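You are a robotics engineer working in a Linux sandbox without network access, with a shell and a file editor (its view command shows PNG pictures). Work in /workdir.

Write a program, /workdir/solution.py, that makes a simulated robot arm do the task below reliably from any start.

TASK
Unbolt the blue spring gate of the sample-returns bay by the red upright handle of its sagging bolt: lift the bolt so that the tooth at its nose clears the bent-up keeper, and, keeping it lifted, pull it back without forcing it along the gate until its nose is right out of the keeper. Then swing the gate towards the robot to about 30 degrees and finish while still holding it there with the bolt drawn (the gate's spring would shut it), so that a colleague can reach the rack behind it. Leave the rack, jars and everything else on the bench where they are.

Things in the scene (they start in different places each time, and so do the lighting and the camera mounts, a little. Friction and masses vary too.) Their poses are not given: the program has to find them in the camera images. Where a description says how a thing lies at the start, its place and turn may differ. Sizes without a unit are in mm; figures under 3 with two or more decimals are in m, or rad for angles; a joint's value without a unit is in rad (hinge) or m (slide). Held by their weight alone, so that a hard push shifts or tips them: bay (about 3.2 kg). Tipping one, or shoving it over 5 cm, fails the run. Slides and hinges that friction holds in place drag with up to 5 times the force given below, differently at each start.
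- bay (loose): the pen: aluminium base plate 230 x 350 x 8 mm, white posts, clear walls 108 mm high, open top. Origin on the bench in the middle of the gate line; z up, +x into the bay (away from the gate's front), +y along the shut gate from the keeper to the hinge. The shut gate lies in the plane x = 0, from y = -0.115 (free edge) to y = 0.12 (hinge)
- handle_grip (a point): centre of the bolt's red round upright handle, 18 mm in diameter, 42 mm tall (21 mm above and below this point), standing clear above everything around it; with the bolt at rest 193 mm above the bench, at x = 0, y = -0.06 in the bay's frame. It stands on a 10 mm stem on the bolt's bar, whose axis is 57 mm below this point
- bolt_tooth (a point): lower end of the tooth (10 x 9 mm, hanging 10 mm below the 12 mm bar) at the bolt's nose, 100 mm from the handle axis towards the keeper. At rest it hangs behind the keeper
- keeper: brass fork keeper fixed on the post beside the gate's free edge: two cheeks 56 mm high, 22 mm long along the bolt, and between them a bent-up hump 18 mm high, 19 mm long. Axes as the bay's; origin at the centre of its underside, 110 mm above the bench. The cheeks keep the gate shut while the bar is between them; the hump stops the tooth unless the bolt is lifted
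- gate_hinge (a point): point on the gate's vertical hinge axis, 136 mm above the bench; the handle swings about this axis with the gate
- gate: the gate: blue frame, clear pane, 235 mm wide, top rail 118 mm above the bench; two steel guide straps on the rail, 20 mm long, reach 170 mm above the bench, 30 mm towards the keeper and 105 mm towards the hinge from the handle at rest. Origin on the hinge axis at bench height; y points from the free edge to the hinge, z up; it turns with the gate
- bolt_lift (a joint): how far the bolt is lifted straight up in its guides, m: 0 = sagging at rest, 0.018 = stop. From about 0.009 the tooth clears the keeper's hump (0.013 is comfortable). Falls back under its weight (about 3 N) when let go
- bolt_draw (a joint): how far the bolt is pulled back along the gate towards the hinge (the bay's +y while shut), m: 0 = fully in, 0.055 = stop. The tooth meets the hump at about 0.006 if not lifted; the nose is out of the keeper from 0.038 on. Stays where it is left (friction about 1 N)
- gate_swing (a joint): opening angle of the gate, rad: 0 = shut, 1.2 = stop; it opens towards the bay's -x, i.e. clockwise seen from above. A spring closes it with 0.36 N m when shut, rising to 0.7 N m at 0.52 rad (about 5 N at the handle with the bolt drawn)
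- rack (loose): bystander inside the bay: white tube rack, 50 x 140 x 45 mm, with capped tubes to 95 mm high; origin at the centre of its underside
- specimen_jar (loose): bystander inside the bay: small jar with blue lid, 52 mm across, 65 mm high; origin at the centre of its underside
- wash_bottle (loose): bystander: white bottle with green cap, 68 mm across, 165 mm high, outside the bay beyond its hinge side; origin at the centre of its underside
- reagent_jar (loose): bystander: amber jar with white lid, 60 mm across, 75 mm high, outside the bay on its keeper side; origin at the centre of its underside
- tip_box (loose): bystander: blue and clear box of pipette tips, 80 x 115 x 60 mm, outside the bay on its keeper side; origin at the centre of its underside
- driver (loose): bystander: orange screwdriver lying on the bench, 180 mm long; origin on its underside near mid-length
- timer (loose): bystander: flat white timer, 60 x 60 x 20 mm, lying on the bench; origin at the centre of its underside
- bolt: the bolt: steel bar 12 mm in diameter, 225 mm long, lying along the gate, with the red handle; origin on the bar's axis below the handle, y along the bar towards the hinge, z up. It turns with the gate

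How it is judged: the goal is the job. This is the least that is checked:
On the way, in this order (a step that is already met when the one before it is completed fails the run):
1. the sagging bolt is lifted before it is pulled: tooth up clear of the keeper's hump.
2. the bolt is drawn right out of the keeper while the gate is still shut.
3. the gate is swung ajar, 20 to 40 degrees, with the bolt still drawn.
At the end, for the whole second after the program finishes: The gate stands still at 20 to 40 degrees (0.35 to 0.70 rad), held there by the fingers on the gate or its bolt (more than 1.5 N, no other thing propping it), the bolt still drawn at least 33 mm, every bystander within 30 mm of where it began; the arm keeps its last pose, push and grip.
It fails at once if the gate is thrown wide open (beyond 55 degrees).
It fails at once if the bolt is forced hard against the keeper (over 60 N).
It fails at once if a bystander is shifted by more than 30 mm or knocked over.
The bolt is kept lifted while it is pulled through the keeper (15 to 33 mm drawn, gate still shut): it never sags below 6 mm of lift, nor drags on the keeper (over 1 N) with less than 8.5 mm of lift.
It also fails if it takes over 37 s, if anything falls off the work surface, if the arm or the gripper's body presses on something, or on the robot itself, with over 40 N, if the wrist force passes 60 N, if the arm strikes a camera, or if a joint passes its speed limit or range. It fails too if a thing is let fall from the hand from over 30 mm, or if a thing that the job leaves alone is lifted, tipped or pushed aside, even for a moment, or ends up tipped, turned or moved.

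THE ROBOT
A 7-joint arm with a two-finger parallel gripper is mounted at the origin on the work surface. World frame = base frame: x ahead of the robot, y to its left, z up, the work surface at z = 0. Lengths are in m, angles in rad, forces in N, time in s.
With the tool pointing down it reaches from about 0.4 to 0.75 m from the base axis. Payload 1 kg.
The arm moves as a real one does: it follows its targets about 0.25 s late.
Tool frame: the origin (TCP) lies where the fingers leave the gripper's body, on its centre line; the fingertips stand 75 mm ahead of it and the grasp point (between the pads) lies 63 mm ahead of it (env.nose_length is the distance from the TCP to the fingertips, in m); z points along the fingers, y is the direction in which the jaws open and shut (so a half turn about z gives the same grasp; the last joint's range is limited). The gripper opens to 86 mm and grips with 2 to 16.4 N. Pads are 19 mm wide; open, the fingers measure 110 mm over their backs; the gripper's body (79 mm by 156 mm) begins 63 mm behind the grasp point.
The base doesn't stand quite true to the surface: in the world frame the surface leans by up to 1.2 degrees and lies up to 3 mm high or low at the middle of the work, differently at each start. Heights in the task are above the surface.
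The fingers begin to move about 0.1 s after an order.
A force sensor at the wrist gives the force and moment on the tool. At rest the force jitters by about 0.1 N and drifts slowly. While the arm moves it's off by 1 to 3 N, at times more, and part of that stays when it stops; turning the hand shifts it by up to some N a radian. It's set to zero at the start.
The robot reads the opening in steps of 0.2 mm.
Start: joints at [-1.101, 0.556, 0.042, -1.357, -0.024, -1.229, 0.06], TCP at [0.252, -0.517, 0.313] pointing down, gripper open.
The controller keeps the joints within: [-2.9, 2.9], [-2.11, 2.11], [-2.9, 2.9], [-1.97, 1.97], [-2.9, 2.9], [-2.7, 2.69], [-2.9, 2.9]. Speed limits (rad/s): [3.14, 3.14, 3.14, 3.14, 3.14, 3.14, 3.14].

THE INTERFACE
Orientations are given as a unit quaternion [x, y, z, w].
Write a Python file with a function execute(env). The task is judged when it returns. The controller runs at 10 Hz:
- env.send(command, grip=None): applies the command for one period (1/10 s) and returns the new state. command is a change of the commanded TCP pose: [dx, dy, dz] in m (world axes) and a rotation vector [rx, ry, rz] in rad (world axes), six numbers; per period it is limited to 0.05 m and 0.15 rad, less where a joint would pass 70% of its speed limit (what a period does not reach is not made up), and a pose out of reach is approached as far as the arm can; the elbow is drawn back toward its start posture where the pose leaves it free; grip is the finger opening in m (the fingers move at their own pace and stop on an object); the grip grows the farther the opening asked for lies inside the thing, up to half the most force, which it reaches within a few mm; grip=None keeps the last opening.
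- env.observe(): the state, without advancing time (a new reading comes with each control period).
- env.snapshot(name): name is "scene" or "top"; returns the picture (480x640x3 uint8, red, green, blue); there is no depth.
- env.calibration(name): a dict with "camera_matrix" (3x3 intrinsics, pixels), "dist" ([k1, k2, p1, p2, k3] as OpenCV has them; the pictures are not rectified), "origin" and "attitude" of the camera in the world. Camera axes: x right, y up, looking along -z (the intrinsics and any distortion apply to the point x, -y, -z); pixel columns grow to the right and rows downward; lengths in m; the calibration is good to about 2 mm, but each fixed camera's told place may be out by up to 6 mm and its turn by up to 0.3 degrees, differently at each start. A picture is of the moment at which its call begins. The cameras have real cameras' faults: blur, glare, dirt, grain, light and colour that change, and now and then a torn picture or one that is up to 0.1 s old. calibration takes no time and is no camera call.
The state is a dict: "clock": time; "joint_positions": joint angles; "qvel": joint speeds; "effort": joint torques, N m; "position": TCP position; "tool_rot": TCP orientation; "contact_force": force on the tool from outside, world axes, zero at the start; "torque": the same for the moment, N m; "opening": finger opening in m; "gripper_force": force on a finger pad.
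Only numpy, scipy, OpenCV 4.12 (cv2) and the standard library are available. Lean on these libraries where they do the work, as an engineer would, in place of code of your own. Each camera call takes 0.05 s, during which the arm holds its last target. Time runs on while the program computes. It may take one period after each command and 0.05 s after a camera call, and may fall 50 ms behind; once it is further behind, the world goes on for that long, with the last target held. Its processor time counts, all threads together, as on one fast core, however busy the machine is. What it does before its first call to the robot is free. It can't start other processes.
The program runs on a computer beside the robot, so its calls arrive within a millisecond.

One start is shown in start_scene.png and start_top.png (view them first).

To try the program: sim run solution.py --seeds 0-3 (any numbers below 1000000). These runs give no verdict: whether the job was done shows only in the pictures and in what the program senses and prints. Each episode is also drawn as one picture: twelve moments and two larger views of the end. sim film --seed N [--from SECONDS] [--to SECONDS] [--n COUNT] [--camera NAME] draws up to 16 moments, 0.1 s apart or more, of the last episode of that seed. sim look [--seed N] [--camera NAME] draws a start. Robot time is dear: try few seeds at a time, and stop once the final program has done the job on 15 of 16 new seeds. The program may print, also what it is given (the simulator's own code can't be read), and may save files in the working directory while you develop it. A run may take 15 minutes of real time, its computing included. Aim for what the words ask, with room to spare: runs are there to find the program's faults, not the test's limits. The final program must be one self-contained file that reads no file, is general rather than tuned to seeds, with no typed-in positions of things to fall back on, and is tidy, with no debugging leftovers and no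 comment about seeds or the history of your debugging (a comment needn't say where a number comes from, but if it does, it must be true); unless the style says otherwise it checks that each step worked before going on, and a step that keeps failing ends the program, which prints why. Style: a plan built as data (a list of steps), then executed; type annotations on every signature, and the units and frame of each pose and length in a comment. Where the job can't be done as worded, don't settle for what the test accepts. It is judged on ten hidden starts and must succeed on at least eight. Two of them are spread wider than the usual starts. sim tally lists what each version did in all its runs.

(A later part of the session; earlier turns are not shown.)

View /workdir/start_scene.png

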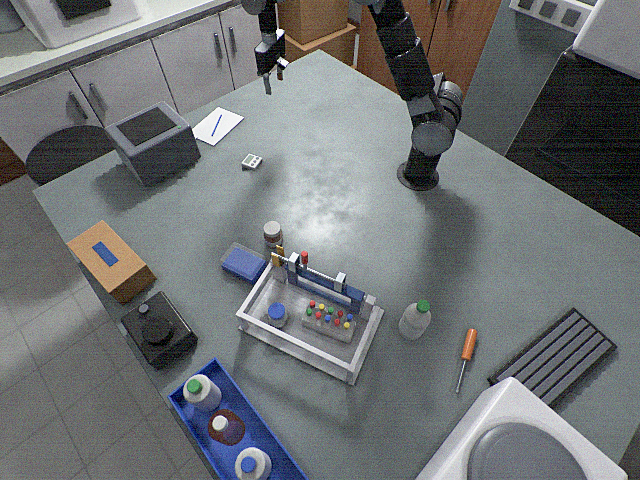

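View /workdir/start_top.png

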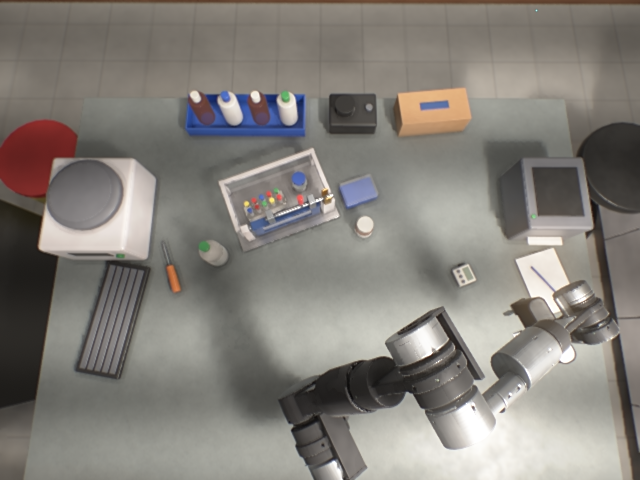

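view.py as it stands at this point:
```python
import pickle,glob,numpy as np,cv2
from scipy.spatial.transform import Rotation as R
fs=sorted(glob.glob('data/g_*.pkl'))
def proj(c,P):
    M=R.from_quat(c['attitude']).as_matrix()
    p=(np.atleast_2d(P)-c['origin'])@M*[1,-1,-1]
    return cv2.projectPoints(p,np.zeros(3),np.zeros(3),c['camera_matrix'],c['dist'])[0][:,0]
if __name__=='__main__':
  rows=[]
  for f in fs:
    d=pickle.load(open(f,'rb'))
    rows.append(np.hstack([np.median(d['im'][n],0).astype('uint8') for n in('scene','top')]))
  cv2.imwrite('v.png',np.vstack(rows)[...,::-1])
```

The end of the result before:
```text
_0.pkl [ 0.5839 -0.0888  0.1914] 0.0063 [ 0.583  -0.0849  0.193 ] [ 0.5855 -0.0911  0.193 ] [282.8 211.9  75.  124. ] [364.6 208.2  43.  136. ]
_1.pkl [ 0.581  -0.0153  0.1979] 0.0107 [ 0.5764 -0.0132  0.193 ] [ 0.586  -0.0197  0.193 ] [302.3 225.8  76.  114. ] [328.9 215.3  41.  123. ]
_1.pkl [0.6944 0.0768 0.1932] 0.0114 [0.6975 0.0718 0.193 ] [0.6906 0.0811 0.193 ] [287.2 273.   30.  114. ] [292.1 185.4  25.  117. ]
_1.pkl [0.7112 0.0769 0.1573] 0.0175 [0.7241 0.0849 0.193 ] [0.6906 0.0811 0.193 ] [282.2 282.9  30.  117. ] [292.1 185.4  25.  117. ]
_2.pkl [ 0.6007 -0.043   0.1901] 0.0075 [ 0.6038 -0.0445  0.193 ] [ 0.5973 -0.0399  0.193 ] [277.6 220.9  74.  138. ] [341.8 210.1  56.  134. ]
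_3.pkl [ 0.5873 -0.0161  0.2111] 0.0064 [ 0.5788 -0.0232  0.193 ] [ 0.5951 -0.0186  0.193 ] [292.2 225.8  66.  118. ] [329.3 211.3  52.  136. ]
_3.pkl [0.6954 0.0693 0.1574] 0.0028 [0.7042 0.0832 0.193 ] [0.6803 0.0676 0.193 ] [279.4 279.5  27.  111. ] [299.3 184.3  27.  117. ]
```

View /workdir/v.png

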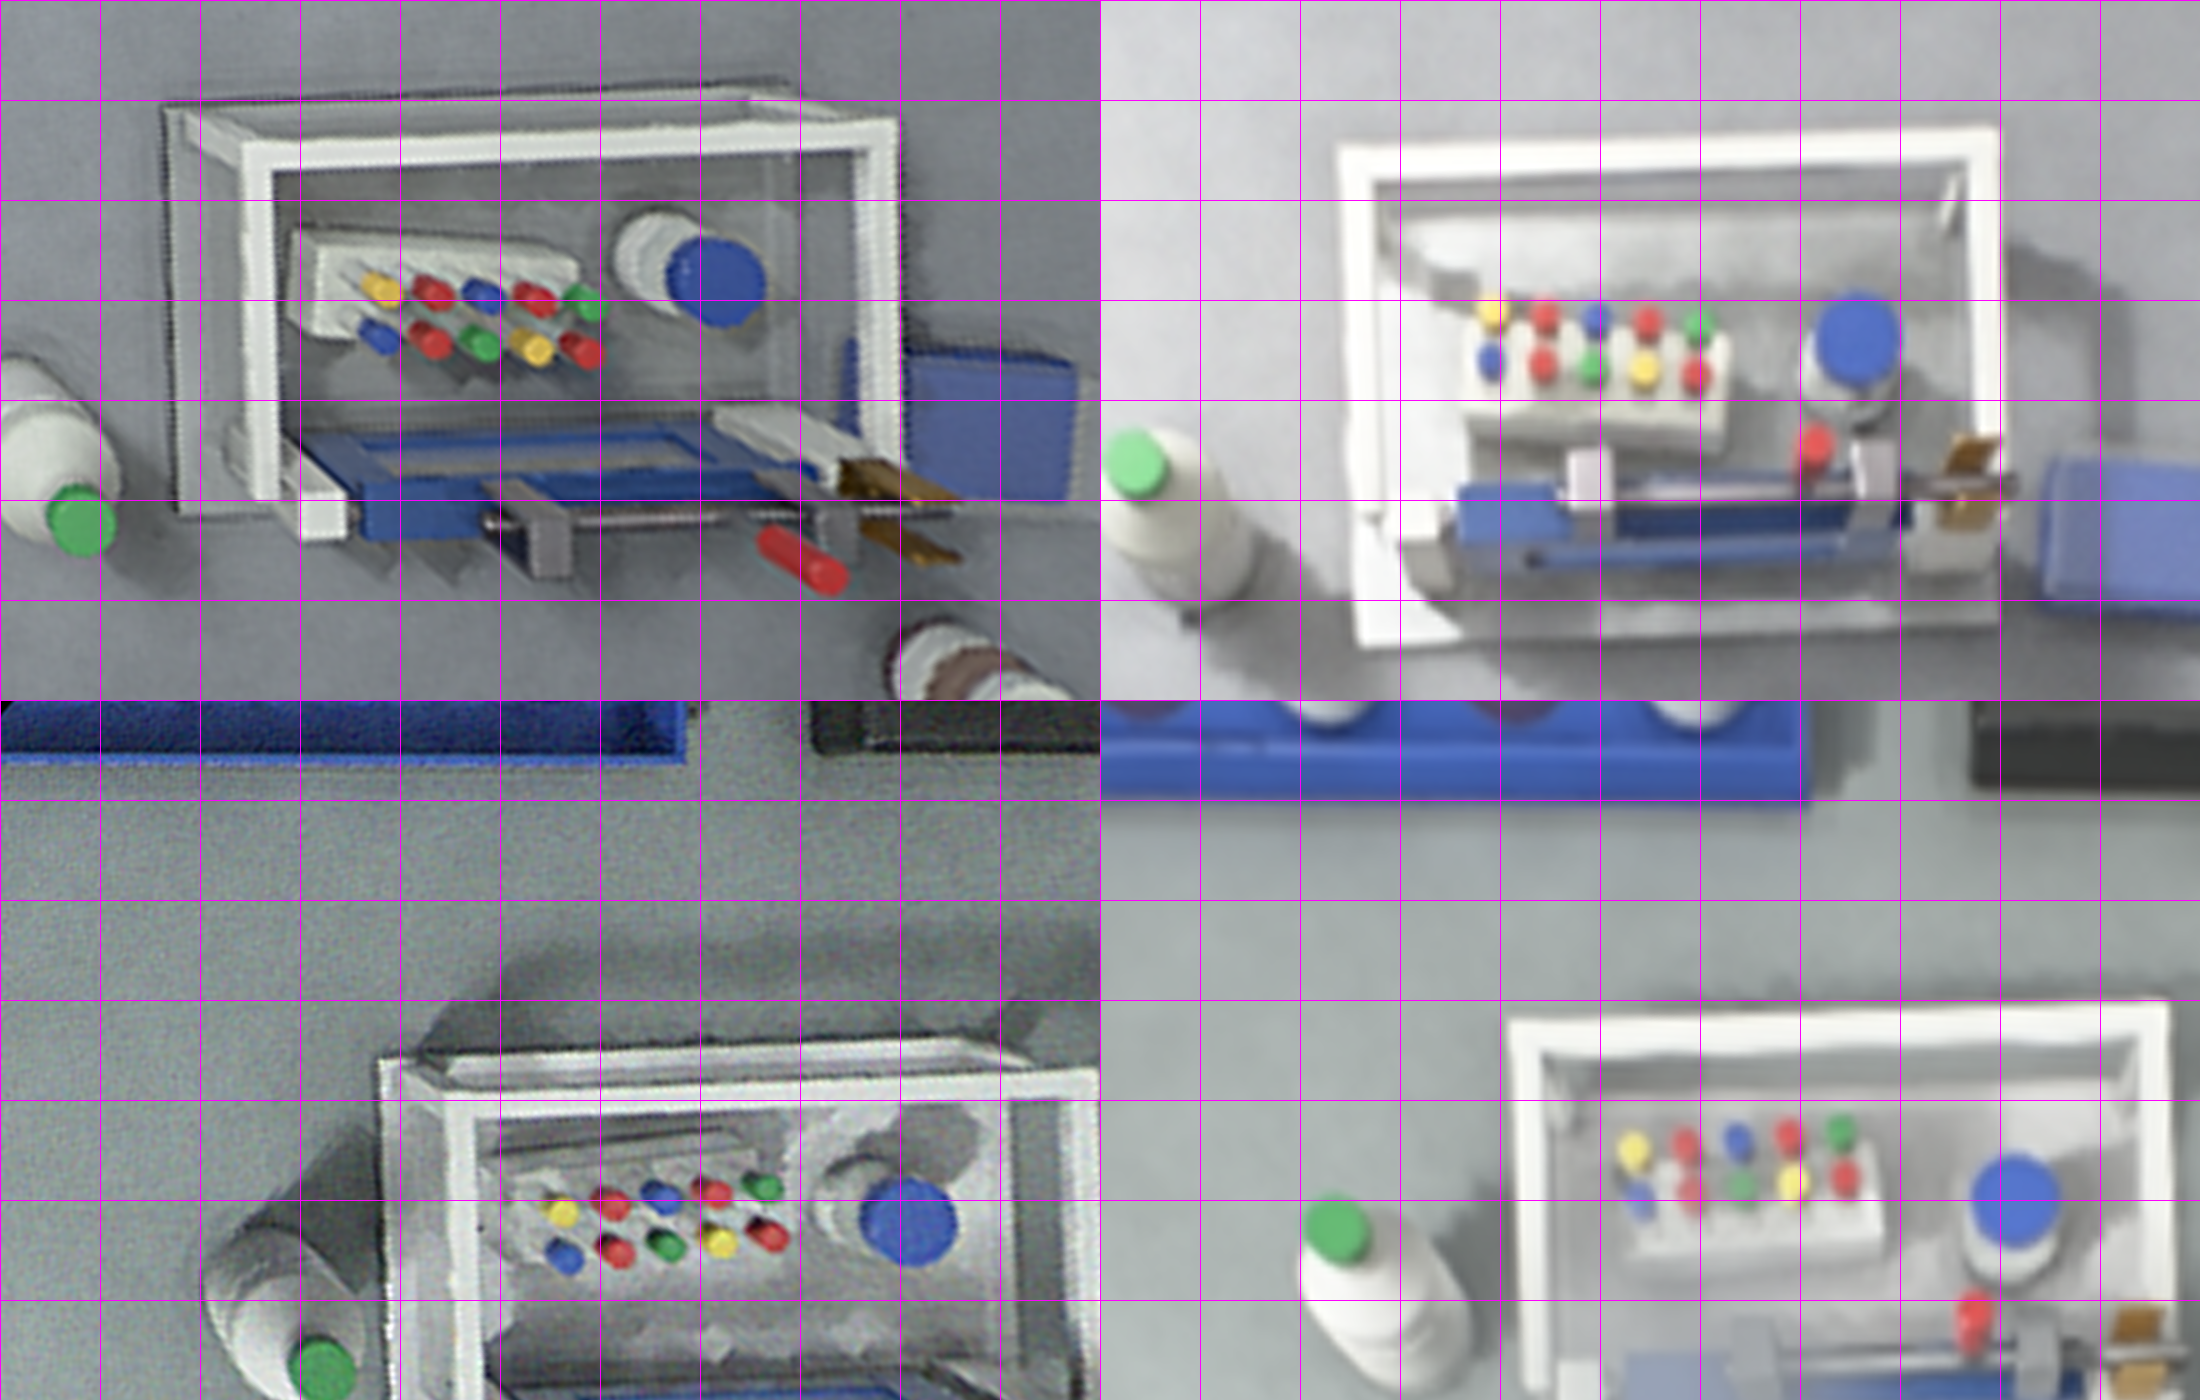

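```bash
cd /workdir; cat > vis.py <<'E'
from __future__ import annotations

from dataclasses import dataclass, field
from typing import Any, Callable

import cv2
import numpy as np
from scipy.ndimage import map_coordinates
from scipy.optimize import minimize
from scipy.spatial.transform import Rotation

Array = np.ndarray

# The bay. Lengths in m, bay frame: +x into the bay, +y from keeper to hinge, z up from the bench.
HANDLE = np.array([0.0, -0.060, 0.193])  # centre of the handle, bolt at rest
HINGE_Y = 0.120                          # hinge axis
RIM_BACK_X = 0.176                       # centre line of the white back rail, measured in pictures
RIM_SIDE_Y = 0.155                       # centre lines of the white side rails, likewise
RIM_Z = 0.110                            # height of the rails
RIM_FLANK = 0.013                        # from a rail's centre line to the background beside it
GATE_RAIL_Z = 0.118                      # blue top rail of the gate


class StepFailed(Exception):
    """A step did not work; the message says why."""


@dataclass
class View:
    """One camera's picture and calibration."""
    image: Array     # rows x columns x RGB, float
    matrix: Array    # intrinsics, pixels
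    dist: Array      # OpenCV distortion coefficients
    origin: Array    # m, world frame
    axes: Array      # OpenCV camera axes (x right, y down, z ahead) as columns, world frame

    def project(self, points: Array) -> Array:
        """Pixels (..., 2) of points (..., 3) in m, world frame."""
        local = (points.reshape(-1, 3) - self.origin) @ self.axes
        pixels, _ = cv2.projectPoints(local, np.zeros(3), np.zeros(3), self.matrix, self.dist)
        return pixels.reshape(*points.shape[:-1], 2)

    def on_plane(self, pixel: Array, height: float) -> Array:
        """Point (m, world frame) where a pixel's ray meets the level plane z = height (m)."""
        x, y = cv2.undistortPoints(pixel.reshape(1, 1, 2), self.matrix, self.dist).ravel()
        ray = self.axes @ [x, y, 1.0]
        return self.origin + ray * (height - self.origin[2]) / ray[2]

    def sample(self, channel: Array, points: Array) -> Array:
        """Values of a one-channel picture at points (..., 3) in m, world frame."""
        pixels = self.project(points)
        return map_coordinates(channel, [pixels[..., 1], pixels[..., 0]], order=1, mode="nearest")


@dataclass
class Sighting:
    """The bay as one camera sees it."""
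    handle: Array    # centre of the handle, m, world frame
    yaw: float       # turn of the bay frame about world z, rad
    score: float     # share of the white rim that was seen, 0 to 1


def about_z(angle: float) -> Rotation:
    """A turn by angle (rad) about the world's z axis."""
    return Rotation.from_rotvec([0.0, 0.0, angle])


def bay_to_world(points: Array, handle_xy: Array, yaw: float) -> Array:
    """Bay-frame points (..., 3) in the world frame (m), given the handle's place (m, world) and yaw (rad)."""
    return (points - HANDLE) @ about_z(yaw).as_matrix().T + [*handle_xy, HANDLE[2]]


def rim_points() -> Array:
    """Points (3, n, 3) inside, on and outside the U-shaped rim; m, bay frame."""
    lines = []
    for out in (-RIM_FLANK, 0.0, RIM_FLANK):
        back = [(RIM_BACK_X + out, y, RIM_Z) for y in np.linspace(-0.13, 0.13, 20)]
        sides = [(x, side * (RIM_SIDE_Y + out), RIM_Z)
                 for side in (-1, 1) for x in np.linspace(0.04, 0.15, 10)]
        lines.append(back + sides)
    return np.array(lines)


def red_blobs(image: Array) -> list[Array]:
    """Centres (pixels) of the red patches that are of about the handle's size."""
    red, green, blue = np.moveaxis(image, -1, 0)
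    redness = red - np.maximum(green, blue)
    mask = (redness > 0.16 * red + 8.0) & (green - blue < 0.4 * redness)
    _, _, stats, centres = cv2.connectedComponentsWithStats(mask.astype(np.uint8))
    areas = stats[:, cv2.CC_STAT_AREA]
    return list(centres[(areas >= 15) & (areas <= 250)])


def find_bay(view: View) -> Sighting | None:
    """Find the red patch that has the white rim and the blue gate around it as the handle has."""
    white = cv2.GaussianBlur(view.image.min(axis=2), (0, 0), 0.8)
    blueness = view.image[..., 2] - view.image[..., 0]
    rim = rim_points()
    gate = np.array([(0.0, y, GATE_RAIL_Z) for y in np.linspace(0.07, 0.11, 5)])

    def rim_seen(points: Array) -> Array:
        inside, on, outside = np.moveaxis(view.sample(white, points), -2, 0)
        return np.clip((on - np.maximum(inside, outside)) / 15.0, 0.0, 1.0).mean(axis=-1)

    def rim_misfit(pose: Array) -> float:  # pose: handle x, y (m, world frame) and yaw (rad)
        inside, on, outside = view.sample(white, bay_to_world(rim, pose[:2], pose[2]))
        return -float(np.mean(np.tanh((on - inside) / 80.0) + np.tanh((on - outside) / 80.0)))

    yaws = np.radians(np.arange(-90.0, 90.0, 1.5))  # the gate faces the robot
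    turned = np.array([bay_to_world(rim, np.zeros(2), yaw) for yaw in yaws])
    found = []
    for pixel in red_blobs(view.image):
        handle = view.on_plane(pixel, HANDLE[2])
        if not 0.3 < np.hypot(*handle[:2]) < 0.85:  # out of the arm's reach
            continue
        seen = rim_seen(turned + [*handle[:2], 0.0])
        found.append((seen.max(), handle, yaws[seen.argmax()]))
    sightings = []
    for _, handle, yaw in sorted(found, key=lambda item: -item[0])[:3]:
        start = np.array([*handle[:2], yaw])
        simplex = np.vstack([start, start + np.diag([0.003, 0.003, 0.02])])
        pose = minimize(rim_misfit, start, method="Nelder-Mead",
                        options={"initial_simplex": simplex, "xatol": 2e-4, "fatol": 1e-3}).x
        score = float(rim_seen(bay_to_world(rim, pose[:2], pose[2])))
        blue = view.sample(blueness, bay_to_world(gate, pose[:2], pose[2])).mean()
        DBG.append((handle.round(4), (pose[:2]-handle[:2]).round(4), np.degrees(pose[2]).round(2), round(score,2), round(_,2), blue.round()))
        if score > 0.4 and blue > 8.0 and np.linalg.norm(pose[:2] - handle[:2]) < 0.010:
            sightings.append(Sighting(handle, float(pose[2]), score))
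    return max(sightings, key=lambda sighting: sighting.score, default=None)


def take_view(env: Any, name: str) -> View:
    """The median of a few pictures, which removes grain and torn frames."""
    image = np.median([env.snapshot(name) for _ in range(3)], axis=0).astype(np.float32)
    cal = env.calibration(name)
    axes = Rotation.from_quat(cal["attitude"]).as_matrix() * [1.0, -1.0, -1.0]
    return View(image, np.asarray(cal["camera_matrix"], float), np.asarray(cal["dist"], float),
                np.asarray(cal["origin"], float), axes)
DBG=[]
E
cat > tv.py <<'E'
import vis,pickle,glob,time,sys
class E:
    def __init__(s,d): s.d=d;s.i=0
    def snapshot(s,n): s.i+=1; return s.d['im'][n][s.i%len(s.d['im'][n])]
    def calibration(s,n): return s.d['cal'][n]
for f in sorted(glob.glob('data/g_*.pkl')):
    e=E(pickle.load(open(f,'rb')))
    for n in('scene','top'):
        t=time.process_time();vis.DBG.clear();s=vis.find_bay(vis.take_view(e,n))
        print(f[-6:],n,s,round(time.process_time()-t,2))
        for x in vis.DBG: print('    ',*x)
E
python3 tv.py
```

```text
_0.pkl scene Sighting(handle=array([ 0.58323727, -0.08485143,  0.193     ]), yaw=0.030536626488017075, score=1.0) 0.07
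     [ 0.5832 -0.0849  0.193 ] [0.0024 0.0016] 1.75 1.0 1.0 66.0
     [0.683  0.0842 0.193 ] [ 0.0137 -0.0083] -89.92 0.26 0.18 11.0
     [0.6787 0.015  0.193 ] [ 0.016  -0.0151] -87.45 0.37 0.17 10.0
_0.pkl top Sighting(handle=array([ 0.58493686, -0.09103127,  0.193     ]), yaw=0.027703471420152705, score=0.9011691808700562) 0.07
     [ 0.5849 -0.091   0.193 ] [0.0009 0.0012] 1.59 0.9 0.9 71.0
     [ 0.6446 -0.0138  0.193 ] [0.0115 0.0039] -87.73 0.37 0.37 5.0
     [ 0.6201 -0.036   0.193 ] [ 0.0066 -0.0142] -90.92 0.25 0.25 1.0
_1.pkl scene Sighting(handle=array([ 0.57656173, -0.01311687,  0.193     ]), yaw=-0.1806391572252325, score=1.0) 0.07
     [ 0.5766 -0.0131  0.193 ] [0.0025 0.0028] -10.35 1.0 1.0 53.0
     [0.7246 0.0859 0.193 ] [-0.0004  0.0094] -51.33 0.15 0.14 7.0
     [0.7391 0.1297 0.193 ] [0.0106 0.0012] -75.61 0.17 0.14 8.0
_1.pkl top Sighting(handle=array([ 0.5856412 , -0.01992907,  0.193     ]), yaw=-0.18964543908953685, score=1.0) 0.07
     [ 0.5856 -0.0199  0.193 ] [-0.0011  0.0003] -10.87 1.0 1.0 59.0
     [0.674  0.0345 0.193 ] [0.    0.001] 76.65 0.25 0.25 -2.0
     [0.6456 0.0192 0.193 ] [ 0.0304 -0.0158] 81.3 0.52 0.22 -3.0
_2.pkl scene Sighting(handle=array([ 0.60459349, -0.04439435,  0.193     ]), yaw=0.27578869430993636, score=1.0) 0.07
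     [ 0.6046 -0.0444  0.193 ] [-0.001  -0.0007] 15.8 1.0 1.0 75.0
     [0.6887 0.0592 0.193 ] [0.0049 0.0063] -75.12 0.41 0.36 6.0
     [0.6715 0.1255 0.193 ] [0.0048 0.0083] -74.85 0.27 0.24 6.0
_2.pkl top Sighting(handle=array([ 0.59789803, -0.04044429,  0.193     ]), yaw=0.26519607911815657, score=1.0) 0.07
     [ 0.5979 -0.0404  0.193 ] [-0.0063 -0.0012] 15.19 1.0 0.83 106.0
     [0.6201 0.0174 0.193 ] [-0.0021 -0.0072] -71.23 0.24 0.25 7.0
     [0.6343 0.0453 0.193 ] [-0.0222 -0.0006] -73.37 0.6 0.23 8.0
_3.pkl scene Sighting(handle=array([ 0.57953388, -0.02316875,  0.193     ]), yaw=0.03935074936024292, score=1.0) 0.09
     [ 0.5795 -0.0232  0.193 ] [0.0015 0.0037] 2.25 1.0 0.97 79.0
     [0.7239 0.1097 0.193 ] [-0.0001  0.0038] -85.26 0.25 0.25 9.0
     [0.7189 0.1557 0.193 ] [0.0026 0.0029] -84.77 0.24 0.22 10.0
_3.pkl top Sighting(handle=array([ 0.59501034, -0.01874867,  0.193     ]), yaw=0.030257951244946783, score=1.0) 0.06
     [ 0.595  -0.0187  0.193 ] [-0.0027  0.0021] 1.73 1.0 1.0 28.0
     [0.6799 0.0672 0.193 ] [ 0.0141 -0.0017] -88.1 0.38 0.28 8.0
     [0.6607 0.0415 0.193 ] [ 0.0128 -0.0155] 92.51 0.53 0.24 5.0
```

```bash
cd /workdir; cat > exp_common.py <<'E'

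import pickle,time
class A:
    def __init__(s,env):
        s.env=env; s.st=env.observe(); s.p=s.st['position'].copy(); s.r=Rotation.from_quat(s.st['tool_rot']); s.log=[]; s.tag=''; s.g=0.086
    def step(s,p,r=None,g=None):
        r=s.r if r is None else r
        if g is not None: s.g=g
        s.st=s.env.send(np.r_[p-s.p,(r*s.r.inv()).as_rotvec()],grip=g); s.p=np.array(p); s.r=r
        s.log.append(dict(s.st,cp=s.p,cr=r.as_quat(),tag=s.tag,g=s.g))
    def move(s,p,r,T,smooth=True,g=None):
        p0,r0=s.p,s.r; rv=((r if r is not None else r0)*r0.inv()).as_rotvec(); n=int(round(T*10))
        for i in range(1,n+1):
            u=i/n
            if smooth:u=u*u*(3-2*u)
            s.step(p0+(p-p0)*u,Rotation.from_rotvec(rv*u)*r0,g)
    def wait(s,T,g=None):
        for i in range(int(round(T*10))): s.step(s.p,None,g)
def down(a): return about_z(a)*Rotation.from_quat([1,0,0,0])
def start(env):
    d={'cal':{n:env.calibration(n) for n in('scene','top')},'im':{n:[env.snapshot(n) for _ in range(3)] for n in('scene','top')}}
    pickle.dump(d,open('data/g_%d.pkl'%(time.time()*1000),'wb'))
    S=[find_bay(take_view(env,n)) for n in('scene','top')]; print(S)
    return np.mean([s.handle for s in S],0),np.mean([s.yaw for s in S])
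E
cat vis.py exp_common.py > e1.py; cat >> e1.py <<'E'
def execute(env):
    h,yaw=start(env); a=A(env); ims=[]
    a.wait(1)
    top=h+[0,0,0.14]
    a.tag='go';a.move(top,down(yaw-np.pi/2),3.0); a.wait(2)
    ims.append([env.snapshot(n) for n in('scene','top')])
    for ax in range(3):
        a.tag='ax%d'%ax
        d=np.eye(3)[ax]*0.02
        a.move(top+d,None,2,False);a.wait(1);a.move(top,None,2,False);a.wait(1)
    a.tag='grip';a.wait(1.5,0.0);a.wait(1.5,0.05)
    a.tag='rot';a.move(top,down(yaw),2);a.wait(1.5)
    ims.append([env.snapshot(n) for n in('scene','top')])
    pickle.dump(dict(log=a.log,h=h,yaw=yaw,ims=ims),open('e1.pkl','wb'))
E
sim run e1.py --seeds 4
cat > pl.py <<'E'
import pickle,sys,numpy as np
from scipy.spatial.transform import Rotation as R
np.set_printoptions(precision=1,suppress=True,linewidth=200,floatmode='fixed',sign=' ')
d=pickle.load(open(sys.argv[1],'rb'));B=R.from_rotvec([0,0,d['yaw']]).inv() if len(sys.argv)>3 else R.identity()
f=lambda v,p=1:' '.join('%6.*f'%(p,x) for x in v)
o=d['h']+[0,0,.063]
for l in d['log'][::int(sys.argv[2])]:
    print('%4.1f %-6s'%(l['clock'],l['tag'][:6]),'c',f(B.apply(l['cp']-o)*1e3),'|p',f(B.apply(l['position']-o)*1e3),'|r',f(B.apply((R.from_quat(l['tool_rot'])*R.from_quat(l['cr']).inv()).as_rotvec())*1e3,0),'|F',f(B.apply(l['contact_force'])),'|M',f(B.apply(l['torque'])*1e3,0),'|g %.1f %.1f %.1f'%(l['g']*1e3,l['opening']*1e3,l['gripper_force']))
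E
python3 pl.py e1.pkl 2
```

```text
seed 4: ran (32.71 s, 0.11 s of it while the program computed)
  peaks (forces smoothed over 0.04 s; joint_speed as a share of its limit): {'wrist_N': 0.58, 'joint_speed': 0.34}
  printed:
    [Sighting(handle=array([ 0.5788541, -0.0386295,  0.193    ]), yaw=0.14429436838721943, score=1.0), Sighting(handle=array([ 0.58047497, -0.03694009,  0.193     ]), yaw=0.14770440789289813, score=0.9600732922554016)]
seed 4 drawn, picture: /workdir/pics/film_5_4.png
1 run
 0.8        c -328.7 -476.3   54.4 |p -328.6 -476.2   54.4 |r      0     -0      0 |F    0.6    0.3    0.1 |M     17    -27     -5 |g 86.0 85.5 0.0
 1.0        c -328.7 -476.3   54.4 |p -328.6 -476.2   54.4 |r      0     -0      0 |F    0.7    0.5   -0.1 |M     29    -19    -12 |g 86.0 85.5 0.0
 1.2        c -328.7 -476.3   54.4 |p -328.6 -476.2   54.4 |r      0     -0      0 |F    0.8    0.3   -0.1 |M     -2    -33      3 |g 86.0 85.5 0.0
 1.4        c -328.7 -476.3   54.4 |p -328.6 -476.2   54.4 |r      0     -0      0 |F    0.8    0.4    0.1 |M     18    -31    -27 |g 86.0 85.5 0.0
 1.6        c -328.7 -476.3   54.4 |p -328.7 -476.2   54.4 |r     -0     -0      0 |F    0.6    0.2    0.2 |M      4    -16     -7 |g 86.0 85.5 0.0
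 1.8 go     c -327.7 -474.7   54.5 |p -328.7 -476.2   54.4 |r      0     -0      1 |F    0.7    0.2   -0.0 |M     13    -24     -7 |g 86.0 85.5 0.0
 2.0 go     c -319.5 -462.9   55.0 |p -327.8 -475.8   56.0 |r     -3     -1      5 |F   -0.0   -0.4    0.5 |M      1      8    -17 |g 86.0 85.5 0.0
 2.2 go     c -304.4 -441.0   56.1 |p -319.1 -466.7   58.2 |r     -9     -1     15 |F   -0.6    0.4    0.8 |M     -0      3     -6 |g 86.0 85.5 0.0
 2.4 go     c -283.4 -410.6   57.5 |p -304.8 -446.3   59.2 |r     -9     -1     21 |F   -0.0   -0.2   -1.0 |M     -6     -2     -6 |g 86.0 85.5 0.0
 2.6 go     c -257.7 -373.4   59.3 |p -284.7 -417.8   60.9 |r     -9     -1     27 |F   -0.0   -0.9    1.0 |M     11      0     -7 |g 86.0 85.5 0.0
 2.8 go     c -228.5 -331.1   61.3 |p -259.8 -382.3   62.8 |r     -9     -1     32 |F   -0.5   -0.2    0.2 |M     27    -21     -1 |g 86.0 85.5 0.0
 3.0 go     c -197.0 -285.5   63.5 |p -231.2 -341.3   65.0 |r     -9     -2     35 |F    0.2    1.4   -0.7 |M     -1     -3     -1 |g 86.0 85.5 0.0
 3.2 go     c -164.4 -238.1   65.7 |p -200.7 -296.8   67.3 |r     -9     -2     35 |F    2.8    1.2    0.8 |M     12    -31     -5 |g 86.0 85.5 0.0
 3.4 go     c -131.7 -190.8   67.9 |p -169.9 -251.7   69.8 |r     -9     -4     29 |F    1.5   -0.3    0.5 |M     13    -12      7 |g 86.0 85.5 0.0
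 3.6 go     c -100.2 -145.1   70.1 |p -139.9 -203.5   70.2 |r     -6      0     28 |F    0.7    3.8   -0.2 |M     49     22      8 |g 86.0 85.5 0.0
 3.8 go     c  -71.0 -102.9   72.1 |p -108.6 -158.3   76.1 |r     -9     -6     27 |F    0.0   -0.4    0.3 |M     37     13    -13 |g 86.0 85.5 0.0
 4.0 go     c  -45.3  -65.7   73.9 |p  -79.4 -115.9   78.0 |r     -9     -5     24 |F    0.2   -0.4   -1.9 |M     16     -8      6 |g 86.0 85.5 0.0
 4.2 go     c  -24.3  -35.3   75.3 |p  -53.4  -78.0   79.8 |r     -8     -5     20 |F    1.1    0.1   -0.5 |M     26    -26    -15 |g 86.0 85.5 0.0
 4.4 go     c   -9.2  -13.3   76.4 |p  -31.8  -46.4   81.1 |r     -8     -4     14 |F   -0.1   -0.2    0.6 |M     47     -7      1 |g 86.0 85.5 0.0
 4.6 go     c   -1.1   -1.6   76.9 |p  -15.6  -22.9   82.1 |r     -9     -3      8 |F    0.7    1.0   -0.0 |M     41      1    -14 |g 86.0 85.5 0.0
 4.8 go     c    0.0    0.0   77.0 |p   -4.4   -8.7   80.4 |r     -8     -0      3 |F    0.7   -0.1    0.8 |M     37    -22      9 |g 86.0 85.5 0.0
 5.0 go     c    0.0    0.0   77.0 |p   -0.7   -4.7   80.0 |r     -9      1     -0 |F    0.1    0.9   -0.3 |M     38     11      1 |g 86.0 85.5 0.0
 5.2 go     c    0.0    0.0   77.0 |p    0.5   -2.9   80.0 |r     -9      1      1 |F    0.5    0.8   -0.4 |M     39    -12    -19 |g 86.0 85.5 0.0
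 5.4 go     c    0.0    0.0   77.0 |p    1.0   -1.7   79.9 |r     -9      1      3 |F    0.2    0.8   -0.2 |M     35    -25    -20 |g 86.0 85.5 0.0
 5.6 go     c    0.0    0.0   77.0 |p    0.8   -2.9   80.0 |r    -10      1     -0 |F    0.4    0.8   -0.1 |M     27      2     -3 |g 86.0 85.5 0.0
 5.8 go     c    0.0    0.0   77.0 |p    0.8   -2.8   80.0 |r     -9      1     -1 |F    0.3    0.9   -0.0 |M     48    -10    -11 |g 86.0 85.5 0.0
 6.0 go     c    0.0    0.0   77.0 |p    0.6   -2.9   80.0 |r     -9      1     -0 |F    0.2    0.7   -0.2 |M     47    -21    -11 |g 86.0 85.5 0.0
 6.2 go     c    0.0    0.0   77.0 |p    0.6   -3.0   80.0 |r     -9      1     -0 |F    0.3    0.8   -0.2 |M     36    -15     -6 |g 86.0 85.5 0.0
 6.4 go     c    0.0    0.0   77.0 |p    0.6   -3.0   80.0 |r     -9      1     -0 |F    0.3    0.7   -0.1 |M     23    -10     16 |g 86.0 85.5 0.0
 6.6 go     c    0.0    0.0   77.0 |p    0.6   -3.0   80.0 |r     -9      1     -0 |F    0.2    0.7   -0.0 |M     38    -16    -23 |g 86.0 85.5 0.0
 6.9 ax0    c    1.0    0.0   77.0 |p    0.7   -3.0   80.0 |r     -9      1     -0 |F    0.3    0.8   -0.1 |M     38      2    -11 |g 86.0 85.5 0.0
 7.1 ax0    c    3.0    0.0   77.0 |p    1.6   -3.0   80.0 |r     -9      1     -0 |F    0.1    0.6   -0.2 |M     30    -23     -2 |g 86.0 85.5 0.0
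 7.3 ax0    c    5.0    0.0   77.0 |p    3.3   -3.0   79.9 |r     -9      1     -0 |F    1.2    0.7    0.4 |M     40    -24    -20 |g 86.0 85.5 0.0
 7.5 ax0    c    7.0    0.0   77.0 |p    5.2   -3.1   80.0 |r     -8      1     -1 |F    0.2    0.6   -0.1 |M     24     -4      3 |g 86.0 85.5 0.0
 7.7 ax0    c    9.0    0.0   77.0 |p    7.1   -3.2   80.0 |r     -8      1     -1 |F    0.6    0.6   -0.1 |M     24     -8      1 |g 86.0 85.5 0.0
 7.9 ax0    c   11.0    0.0   77.0 |p    9.0   -3.4   80.0 |r     -8      1     -1 |F    0.6    1.4   -0.3 |M     45    -21      0 |g 86.0 85.5 0.0
 8.1 ax0    c   13.0    0.0   77.0 |p   11.0   -4.0   80.1 |r     -9      1     -2 |F    0.1    0.8   -0.5 |M     51     -6    -20 |g 86.0 85.5 0.0
 8.3 ax0    c   15.0    0.0   77.0 |p   13.1   -3.4   80.0 |r     -9      1     -1 |F    0.7    1.3    0.2 |M     45    -10     -1 |g 86.0 85.5 0.0
 8.5 ax0    c   17.0    0.0   77.0 |p   15.2   -2.9   80.0 |r     -9      1     -0 |F   -0.4    1.0   -0.4 |M     38     -7    -21 |g 86.0 85.5 0.0
 8.7 ax0    c   19.0    0.0   77.0 |p   17.3   -2.5   80.0 |r     -9      1      1 |F    0.4    0.6   -0.1 |M      7     -9      2 |g 86.0 85.5 0.0
 8.9 ax0    c   20.0    0.0   77.0 |p   19.3   -2.1   79.9 |r     -9      1      1 |F    0.5    0.6    0.1 |M     46    -10     -6 |g 86.0 85.5 0.0
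 9.1 ax0    c   20.0    0.0   77.0 |p   20.4   -2.1   79.9 |r     -9      1      1 |F    0.2    0.2    0.3 |M     14    -24    -26 |g 86.0 85.5 0.0
 9.3 ax0    c   20.0    0.0   77.0 |p   20.6   -2.1   80.0 |r     -9      1      1 |F    0.1    0.4    0.2 |M     21      1    -17 |g 86.0 85.5 0.0
 9.5 ax0    c   20.0    0.0   77.0 |p   20.7   -2.5   80.0 |r     -9      1      1 |F    0.2    0.2    0.3 |M     19      2    -16 |g 86.0 85.5 0.0
 9.7 ax0    c   20.0    0.0   77.0 |p   20.7   -2.7   80.0 |r     -9      1      0 |F    0.4    0.3    0.4 |M     33    -12     -1 |g 86.0 85.5 0.0
 9.9 ax0    c   19.0    0.0   77.0 |p   20.7   -2.7   80.0 |r     -9      1      0 |F    0.3    0.3    0.2 |M     19     -8     14 |g 86.0 85.5 0.0
10.1 ax0    c   17.0    0.0   77.0 |p   20.8   -2.7   80.0 |r     -9      1      0 |F    0.4    0.4    0.1 |M     37     -4     -8 |g 86.0 85.5 0.0
10.3 ax0    c   15.0    0.0   77.0 |p   19.6   -2.8   78.0 |r     -9      3      0 |F    0.4    0.3   -0.1 |M     25     -8     -5 |g 86.0 85.5 0.0
10.5 ax0    c   13.0    0.0   77.0 |p   16.6   -4.2   78.9 |r     -9      2     -2 |F   -0.2    0.5   -0.2 |M     40    -11      1 |g 86.0 85.5 0.0
10.7 ax0    c   11.0    0.0   77.0 |p   14.0   -4.6   79.8 |r     -9      1     -3 |F    0.3    0.5   -0.2 |M     33     -4    -13 |g 86.0 85.5 0.0
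10.9 ax0    c    9.0    0.0   77.0 |p   12.0   -3.4   80.0 |r     -9      1     -1 |F   -0.0    0.9    0.1 |M     46     -2     -5 |g 86.0 85.5 0.0
11.1 ax0    c    7.0    0.0   77.0 |p   10.0   -3.0   80.0 |r     -9      1     -0 |F    0.3    0.8    0.0 |M     38     -9     -5 |g 86.0 85.5 0.0
11.3 ax0    c    5.0    0.0   77.0 |p    8.0   -3.0   80.0 |r     -9      1     -0 |F    0.0    0.8    0.0 |M     44     -4    -24 |g 86.0 85.5 0.0
11.5 ax0    c    3.0    0.0   77.0 |p    6.0   -3.0   80.0 |r     -9      1     -0 |F    0.6    1.2   -0.1 |M     45     -2    -19 |g 86.0 85.5 0.0
11.7 ax0    c    1.0    0.0   77.0 |p    4.0   -3.0   80.1 |r     -9      1     -0 |F    0.7    1.1   -0.1 |M     47    -21    -15 |g 86.0 85.5 0.0
11.9 ax0    c    0.0    0.0   77.0 |p    2.0   -3.0   80.0 |r     -9      1     -0 |F    0.3    0.5    0.3 |M     43    -23    -10 |g 86.0 85.5 0.0
12.1 ax0    c    0.0    0.0   77.0 |p    0.9   -3.0   80.1 |r     -9      1     -0 |F    0.7    0.6   -0.1 |M     33    -32    -18 |g 86.0 85.5 0.0
12.3 ax0    c    0.0    0.0   77.0 |p    0.7   -3.0   80.0 |r     -9      1     -0 |F    0.7    0.8   -0.1 |M     36    -38      8 |g 86.0 85.5 0.0
12.5 ax0    c    0.0    0.0   77.0 |p    0.7   -3.0   80.0 |r     -9      1     -0 |F    0.8    0.8   -0.0 |M     35    -31     -8 |g 86.0 85.5 0.0
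12.7 ax0    c    0.0    0.0   77.0 |p    0.6   -3.0   80.0 |r     -9      1     -0 |F    0.7    0.9   -0.1 |M     29    -26      1 |g 86.0 85.5 0.0
12.9 ax1    c    0.0    1.0   77.0 |p    0.6   -3.0   80.0 |r     -9      1     -0 |F    0.7    0.8   -0.0 |M     50    -20    -10 |g 86.0 85.5 0.0
13.1 ax1    c    0.0    3.0   77.0 |p    0.6   -2.1   80.0 |r     -9      1      1 |F    0.6    1.1   -0.2 |M     42    -26     -6 |g 86.0 85.5 0.0
13.3 ax1    c    0.0    5.0   77.0 |p    0.8   -0.2   80.0 |r     -9      1      1 |F    0.4    1.1    0.6 |M     47    -11    -24 |g 86.0 85.5 0.0
13.5 ax1    c    0.0    7.0   77.0 |p    0.6    1.7   79.6 |r     -9      2      0 |F    0.2    0.8    0.1 |M     38    -15    -23 |g 86.0 85.5 0.0
13.7 ax1    c    0.0    9.0   77.0 |p    0.6    3.8   80.3 |r     -9      0      0 |F    0.1    1.0   -0.0 |M     36     11      1 |g 86.0 85.5 0.0
13.9 ax1    c    0.0   11.0   77.0 |p    0.7    5.7   80.3 |r     -9      0     -0 |F    0.5    0.9   -0.3 |M     34    -11    -20 |g 86.0 85.5 0.0
14.1 ax1    c    0.0   13.0   77.0 |p    0.6    7.7   79.9 |r     -9      1      0 |F    0.9    0.9   -0.0 |M     28    -16    -12 |g 86.0 85.5 0.0
14.3 ax1    c    0.0   15.0   77.0 |p    0.6    9.4   79.9 |r     -9      1     -1 |F    0.3    0.9   -0.4 |M     13    -22     -3 |g 86.0 85.5 0.0
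14.5 ax1    c    0.0   17.0   77.0 |p    0.7   11.5   79.9 |r     -9      1     -1 |F    0.6    0.4    0.5 |M     20     -0      6 |g 86.0 85.5 0.0
14.7 ax1    c    0.0   19.0   77.0 |p    0.4   13.5   80.0 |r     -9      1     -1 |F   -0.0    1.0   -0.1 |M     35    -19     -3 |g 86.0 85.5 0.0
14.9 ax1    c    0.0   20.0   77.0 |p    0.5   15.5   80.2 |r     -9      1     -1 |F    0.5    0.4   -0.4 |M     17     -3      4 |g 86.0 85.5 0.0
15.1 ax1    c    0.0   20.0   77.0 |p    0.6   16.6   80.2 |r     -9      0     -1 |F    0.3    0.1   -0.2 |M     10    -10      1 |g 86.0 85.5 0.0
15.3 ax1    c    0.0   20.0   77.0 |p    0.6   16.9   80.2 |r     -9      0     -0 |F    0.6    0.1   -0.3 |M     31    -13    -11 |g 86.0 85.5 0.0
15.5 ax1    c    0.0   20.0   77.0 |p    0.6   17.1   80.2 |r     -9      0     -0 |F    0.4    0.2   -0.1 |M     24    -14    -10 |g 86.0 85.5 0.0
15.7 ax1    c    0.0   20.0   77.0 |p    0.6   17.2   80.2 |r     -9      0      0 |F    0.3    0.1    0.1 |M     10    -13     -7 |g 86.0 85.5 0.0
15.9 ax1    c    0.0   19.0   77.0 |p    0.6   17.3   80.2 |r     -9      0      0 |F    0.3    0.2    0.1 |M     25    -20      8 |g 86.0 85.5 0.0
16.1 ax1    c    0.0   17.0   77.0 |p    0.4   16.5   80.3 |r    -10      1     -1 |F    0.3    0.2   -0.1 |M     10      2      1 |g 86.0 85.5 0.0
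16.3 ax1    c    0.0   15.0   77.0 |p    0.4   16.7   80.2 |r     -9      1      3 |F   -0.1    0.2   -0.4 |M     32     13      2 |g 86.0 85.5 0.0
16.5 ax1    c    0.0   13.0   77.0 |p    0.3   13.5   80.2 |r     -9      1      1 |F    0.3    0.8    0.3 |M     38    -18    -11 |g 86.0 85.5 0.0
16.7 ax1    c    0.0   11.0   77.0 |p    0.1   10.6   80.2 |r     -9      1     -0 |F    0.7    0.7   -0.1 |M     72    -17     -3 |g 86.0 85.5 0.0
16.9 ax1    c    0.0    9.0   77.0 |p   -0.0    8.4   80.2 |r     -9      1     -0 |F    0.0    0.5    0.1 |M      4      5     -8 |g 86.0 85.5 0.0
17.1 ax1    c    0.0    7.0   77.0 |p    0.1    6.5   80.5 |r     -9     -0     -0 |F   -0.1    0.8   -0.2 |M     48     -9     -4 |g 86.0 85.5 0.0
17.3 ax1    c    0.0    5.0   77.0 |p    0.6    4.1   80.3 |r     -9     -0     -1 |F   -0.2    0.9    0.3 |M     41     12     -2 |g 86.0 85.5 0.0
17.5 ax1    c    0.0    3.0   77.0 |p    0.8    2.2   80.0 |r     -9     -0     -0 |F    0.7    1.2    0.2 |M     43     -5    -19 |g 86.0 85.5 0.0
17.7 ax1    c    0.0    1.0   77.0 |p    0.7    0.5   80.0 |r     -8      0     -0 |F    0.8    1.2    0.0 |M     65      5    -22 |g 86.0 85.5 0.0
17.9 ax1    c    0.0    0.0   77.0 |p    0.7   -1.5   80.0 |r     -9      1     -0 |F    0.3    1.4   -0.1 |M     37     -4    -18 |g 86.0 85.5 0.0
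18.1 ax1    c    0.0    0.0   77.0 |p    0.7   -2.5   80.0 |r     -9      1     -0 |F    0.6    0.8    0.1 |M     32    -10    -12 |g 86.0 85.5 0.0
18.3 ax1    c    0.0    0.0   77.0 |p    0.7   -2.8   80.0 |r     -9      1     -0 |F    0.4    0.6   -0.1 |M     10     -5      0 |g 86.0 85.5 0.0
18.5 ax1    c    0.0    0.0   77.0 |p    0.6   -2.8   80.0 |r     -8      1     -0 |F    0.5    0.5    0.1 |M     29    -18      3 |g 86.0 85.5 0.0
18.7 ax1    c    0.0    0.0   77.0 |p    0.6   -2.9   80.0 |r     -8      1     -0 |F    0.5    0.5   -0.0 |M     21     -6     -9 |g 86.0 85.5 0.0
18.9 ax2    c    0.0    0.0   78.0 |p    0.6   -2.9   80.0 |r     -8      1     -0 |F    0.4    0.5    0.1 |M     24     -5    -12 |g 86.0 85.5 0.0
19.1 ax2    c    0.0    0.0   80.0 |p    0.6   -3.0   80.6 |r     -9      1     -1 |F    0.3    0.4   -0.5 |M     39    -16    -10 |g 86.0 85.5 0.0
19.3 ax2    c    0.0    0.0   82.0 |p    0.6   -3.3   81.6 |r     -9      3     -1 |F    0.6    0.4   -0.2 |M     46    -24    -15 |g 86.0 85.5 0.0
19.5 ax2    c    0.0    0.0   84.0 |p    0.6   -3.5   82.8 |r     -9      4     -2 |F    0.1    0.7    0.0 |M     33    -10    -11 |g 86.0 85.5 0.0
19.7 ax2    c    0.0    0.0   86.0 |p    0.6   -3.8   84.2 |r     -8      5     -2 |F    0.2    0.9   -0.4 |M     36     -7     -5 |g 86.0 85.5 0.0
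19.9 ax2    c    0.0    0.0   88.0 |p    0.4   -4.1   88.1 |r     -9      2     -2 |F    0.3    0.6    0.3 |M     52      2      9 |g 86.0 85.5 0.0
20.1 ax2    c    0.0    0.0   90.0 |p    0.5   -3.6   90.5 |r     -9      1     -1 |F    0.5    1.0   -0.4 |M     39    -14      9 |g 86.0 85.5 0.0
20.3 ax2    c    0.0    0.0   92.0 |p    0.6   -3.1   92.6 |r     -9      1      0 |F    0.4    0.4    0.1 |M     14    -19     -7 |g 86.0 85.5 0.0
20.5 ax2    c    0.0    0.0   94.0 |p    0.6   -3.2   94.6 |r     -9      1     -0 |F    0.4    0.8    0.2 |M     36    -28    -19 |g 86.0 85.5 0.0
20.7 ax2    c    0.0    0.0   96.0 |p    0.6   -3.1   96.6 |r     -9      1     -0 |F    0.0    0.4    0.1 |M     38    -13     -5 |g 86.0 85.5 0.0
20.9 ax2    c    0.0    0.0   97.0 |p    0.6   -3.0   98.6 |r     -9      1     -0 |F   -0.1    0.3    0.1 |M     39      4      6 |g 86.0 85.5 0.0
21.1 ax2    c    0.0    0.0   97.0 |p    0.6   -3.1   99.7 |r     -9      1     -0 |F   -0.4    0.8    0.1 |M     35     22     -7 |g 86.0 85.5 0.0
21.3 ax2    c    0.0    0.0   97.0 |p    0.6   -3.0   99.9 |r     -9      1     -0 |F   -0.3    0.7    0.2 |M     14      7     10 |g 86.0 85.5 0.0
21.5 ax2    c    0.0    0.0   97.0 |p    0.6   -3.0  100.0 |r     -9      1     -1 |F   -0.4    0.9    0.2 |M     35     27     -2 |g 86.0 85.5 0.0
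21.7 ax2    c    0.0    0.0   97.0 |p    0.6   -3.0  100.0 |r     -9      1     -0 |F   -0.3    0.8    0.3 |M     41     15     -8 |g 86.0 85.5 0.0
21.9 ax2    c    0.0    0.0   96.0 |p    0.6   -3.0  100.0 |r     -9      1     -0 |F   -0.4    0.8    0.3 |M     41     15      0 |g 86.0 85.5 0.0
22.1 ax2    c    0.0    0.0   94.0 |p    0.6   -3.0  100.0 |r     -9      1     -0 |F   -0.3    0.9    0.2 |M     26     20      8 |g 86.0 85.5 0.0
22.3 ax2    c    0.0    0.0   92.0 |p    2.0   -3.0  100.0 |r     -9     -5     -0 |F    0.7    1.1   -0.2 |M     61      5    -18 |g 86.0 85.5 0.0
22.5 ax2    c    0.0    0.0   90.0 |p    1.1   -2.9   97.6 |r     -9     -3     -0 |F    0.2    0.9   -0.0 |M     36      8    -19 |g 86.0 85.5 0.0
22.7 ax2    c    0.0    0.0   88.0 |p    0.7   -2.8   95.8 |r     -9     -4      0 |F    0.3    0.4    0.3 |M     29      0    -11 |g 86.0 85.5 0.0
22.9 ax2    c    0.0    0.0   86.0 |p    0.8   -2.8   92.3 |r     -8     -1      0 |F    1.0    0.2    0.1 |M     14    -13    -24 |g 86.0 85.5 0.0
23.1 ax2    c    0.0    0.0   84.0 |p    0.8   -3.1   89.5 |r     -9      0     -0 |F    0.1    0.7    0.2 |M     49     13     -5 |g 86.0 85.5 0.0
23.3 ax2    c    0.0    0.0   82.0 |p    0.7   -4.0   87.5 |r    -10      1     -2 |F    0.1    0.8    0.5 |M     29     -5      2 |g 86.0 85.5 0.0
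23.5 ax2    c    0.0    0.0   80.0 |p    0.7   -3.5   85.4 |r     -9      1     -1 |F    0.2    0.5    0.3 |M     27     -2     -6 |g 86.0 85.5 0.0
23.7 ax2    c    0.0    0.0   78.0 |p    0.7   -3.1   83.4 |r     -9      1     -1 |F   -0.1    0.2    0.0 |M     43     -5      1 |g 86.0 85.5 0.0
23.9 ax2    c    0.0    0.0   77.0 |p    0.6   -3.0   81.4 |r     -9      1     -0 |F    0.3    0.6    0.1 |M     33     16    -17 |g 86.0 85.5 0.0
24.1 ax2    c    0.0    0.0   77.0 |p    0.6   -3.0   80.3 |r     -9      1     -0 |F    0.0    0.7    0.2 |M     27      6     -2 |g 86.0 85.5 0.0
24.3 ax2    c    0.0    0.0   77.0 |p    0.6   -3.0   80.1 |r     -9      1     -0 |F   -0.1    0.6    0.3 |M     35      7     -3 |g 86.0 85.5 0.0
24.5 ax2    c    0.0    0.0   77.0 |p    0.6   -3.0   80.0 |r     -9      1     -0 |F   -0.1    0.7    0.2 |M     52     -1     -7 |g 86.0 85.5 0.0
24.7 ax2    c    0.0    0.0   77.0 |p    0.6   -3.0   80.0 |r     -9      1     -0 |F   -0.2    0.7    0.3 |M     31     -2     -7 |g 86.0 85.5 0.0
24.9 grip   c    0.0    0.0   77.0 |p    0.6   -3.0   80.0 |r     -9      1     -0 |F   -0.1    0.6    0.3 |M     26     -2      8 |g 0.0 85.5 0.0
25.1 grip   c    0.0    0.0   77.0 |p    0.6   -3.0   80.0 |r     -9      1     -0 |F   -0.0    0.5    0.3 |M     30     -1     12 |g 0.0 56.9 0.0
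25.3 grip   c    0.0    0.0   77.0 |p    0.6   -3.0   80.0 |r     -9      1     -0 |F   -0.1    0.6    0.3 |M     24     12      2 |g 0.0 20.6 0.0
25.5 grip   c    0.0    0.0   77.0 |p    0.6   -3.0   80.0 |r     -9      1     -0 |F   -0.1    0.6    0.2 |M     29      9    -19 |g 0.0 0.4 0.0
25.7 grip   c    0.0    0.0   77.0 |p    0.6   -3.0   80.0 |r     -9      1     -0 |F   -0.0    0.6    0.2 |M     44      1     -8 |g 0.0 0.4 0.0
25.9 grip   c    0.0    0.0   77.0 |p    0.6   -3.0   80.0 |r     -9      1     -0 |F   -0.1    0.7    0.2 |M     26     -2     -9 |g 0.0 0.4 0.0
26.1 grip   c    0.0    0.0   77.0 |p    0.6   -3.0   80.0 |r     -9      1     -0 |F   -0.0    0.7    0.4 |M     36      0    -13 |g 0.0 0.4 0.0
26.3 grip   c    0.0    0.0   77.0 |p    0.6   -3.0   80.0 |r     -9      1     -0 |F   -0.0    0.6    0.2 |M     41     -0    -12 |g 0.0 0.4 0.0
26.5 grip   c    0.0    0.0   77.0 |p    0.6   -3.0   80.0 |r     -9      1     -0 |F   -0.1    0.7    0.3 |M     34     13      7 |g 50.0 11.8 0.0
26.7 grip   c    0.0    0.0   77.0 |p    0.6   -3.0   80.0 |r     -9      1     -0 |F   -0.0    0.7    0.2 |M     41     10    -13 |g 50.0 45.6 0.0
26.9 grip   c    0.0    0.0   77.0 |p    0.6   -3.0   80.0 |r     -9      1     -0 |F   -0.1    0.7    0.2 |M     29      5      8 |g 50.0 50.0 0.0
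27.1 grip   c    0.0    0.0   77.0 |p    0.6   -3.0   80.0 |r     -9      1     -0 |F   -0.1    0.7    0.3 |M     34     19     -8 |g 50.0 50.0 0.0
27.3 grip   c    0.0    0.0   77.0 |p    0.6   -3.0   80.0 |r     -9      1     -0 |F   -0.1    0.7    0.3 |M     41     17      6 |g 50.0 50.0 0.0
27.5 grip   c    0.0    0.0   77.0 |p    0.6   -3.0   80.0 |r     -9      1     -0 |F   -0.1    0.8    0.2 |M     39     -2      3 |g 50.0 50.0 0.0
27.7 grip   c    0.0    0.0   77.0 |p    0.6   -3.0   80.0 |r     -9      1     -0 |F    0.0    0.6    0.3 |M     27     13     -8 |g 50.0 50.0 0.0
27.9 rot    c    0.0    0.0   77.0 |p    0.6   -3.0   80.0 |r     -9      1    -12 |F   -0.0    0.8    0.3 |M     47      9     -2 |g 50.0 50.0 0.0
28.1 rot    c    0.0    0.0   77.0 |p    0.6   -3.0   79.9 |r     -9      0    -78 |F    0.2    1.2    0.0 |M     38      0     -8 |g 50.0 50.0 0.0
28.3 rot    c    0.0    0.0   77.0 |p    0.4   -1.8   77.6 |r     -8      4   -153 |F    0.6   -0.5    0.7 |M     38    -11    -20 |g 50.0 50.0 0.0
28.5 rot    c    0.0    0.0   77.0 |p    0.5   -2.0   74.9 |r     -8      7   -215 |F   -0.5    0.3   -0.9 |M     27     -2      0 |g 50.0 50.0 0.0
28.7 rot    c    0.0    0.0   77.0 |p    0.6   -2.1   75.1 |r     -7      5   -257 |F    0.4   -0.5    0.9 |M      5    -38     14 |g 50.0 50.0 0.0
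28.9 rot    c    0.0    0.0   77.0 |p    0.6   -2.3   75.1 |r     -6      3   -276 |F    1.2    1.3   -0.2 |M     23    -16      2 |g 50.0 50.0 0.0
29.1 rot    c    0.0    0.0   77.0 |p    0.5   -2.3   75.2 |r     -5      2   -272 |F    1.2    0.4    0.4 |M     14    -47      7 |g 50.0 50.0 0.0
29.3 rot    c    0.0    0.0   77.0 |p    0.5   -2.5   75.2 |r     -3      1   -246 |F    1.1   -2.0    0.7 |M      2    -30      1 |g 50.0 50.0 0.0
29.5 rot    c    0.0    0.0   77.0 |p    0.5   -2.5   75.2 |r     -1      0   -198 |F    1.8   -1.5   -0.8 |M     -7    -60     15 |g 50.0 50.0 0.0
29.7 rot    c    0.0    0.0   77.0 |p    0.5   -2.6   75.2 |r      0      0   -127 |F    2.6   -0.6    0.3 |M      6    -57      4 |g 50.0 50.0 0.0
29.9 rot    c    0.0    0.0   77.0 |p    0.5   -2.6   75.3 |r      1     -0    -45 |F    1.9   -0.7    0.5 |M      3    -54     10 |g 50.0 50.0 0.0
30.1 rot    c    0.0    0.0   77.0 |p    0.1   -3.1   76.3 |r     -1     -2     -8 |F    1.4   -0.4    0.2 |M     15    -56     14 |g 50.0 50.0 0.0
30.3 rot    c    0.0    0.0   77.0 |p   -0.6   -3.5   77.9 |r     -1     -4     -2 |F    1.7    0.2   -0.4 |M     36    -68     15 |g 50.0 50.0 0.0
30.5 rot    c    0.0    0.0   77.0 |p    0.2   -3.1   80.2 |r     -1     -9     -1 |F    1.8    0.2   -0.1 |M     44    -70     25 |g 50.0 50.0 0.0
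30.7 rot    c    0.0    0.0   77.0 |p    0.3   -2.9   81.8 |r     -1    -12     -0 |F    1.8    0.2   -0.3 |M     40    -67     11 |g 50.0 50.0 0.0
30.9 rot    c    0.0    0.0   77.0 |p    0.6   -2.8   82.7 |r     -2    -14     -0 |F    1.7    0.1   -0.3 |M     43    -52     29 |g 50.0 50.0 0.0
31.1 rot    c    0.0    0.0   77.0 |p    0.6   -2.9   80.7 |r     -1    -10     -0 |F    1.8   -0.1   -0.5 |M     21    -64     -7 |g 50.0 50.0 0.0
31.3 rot    c    0.0    0.0   77.0 |p    0.8   -3.0   80.1 |r     -1    -10     -0 |F    1.6   -0.5   -0.2 |M      4    -64     10 |g 50.0 50.0 0.0
```

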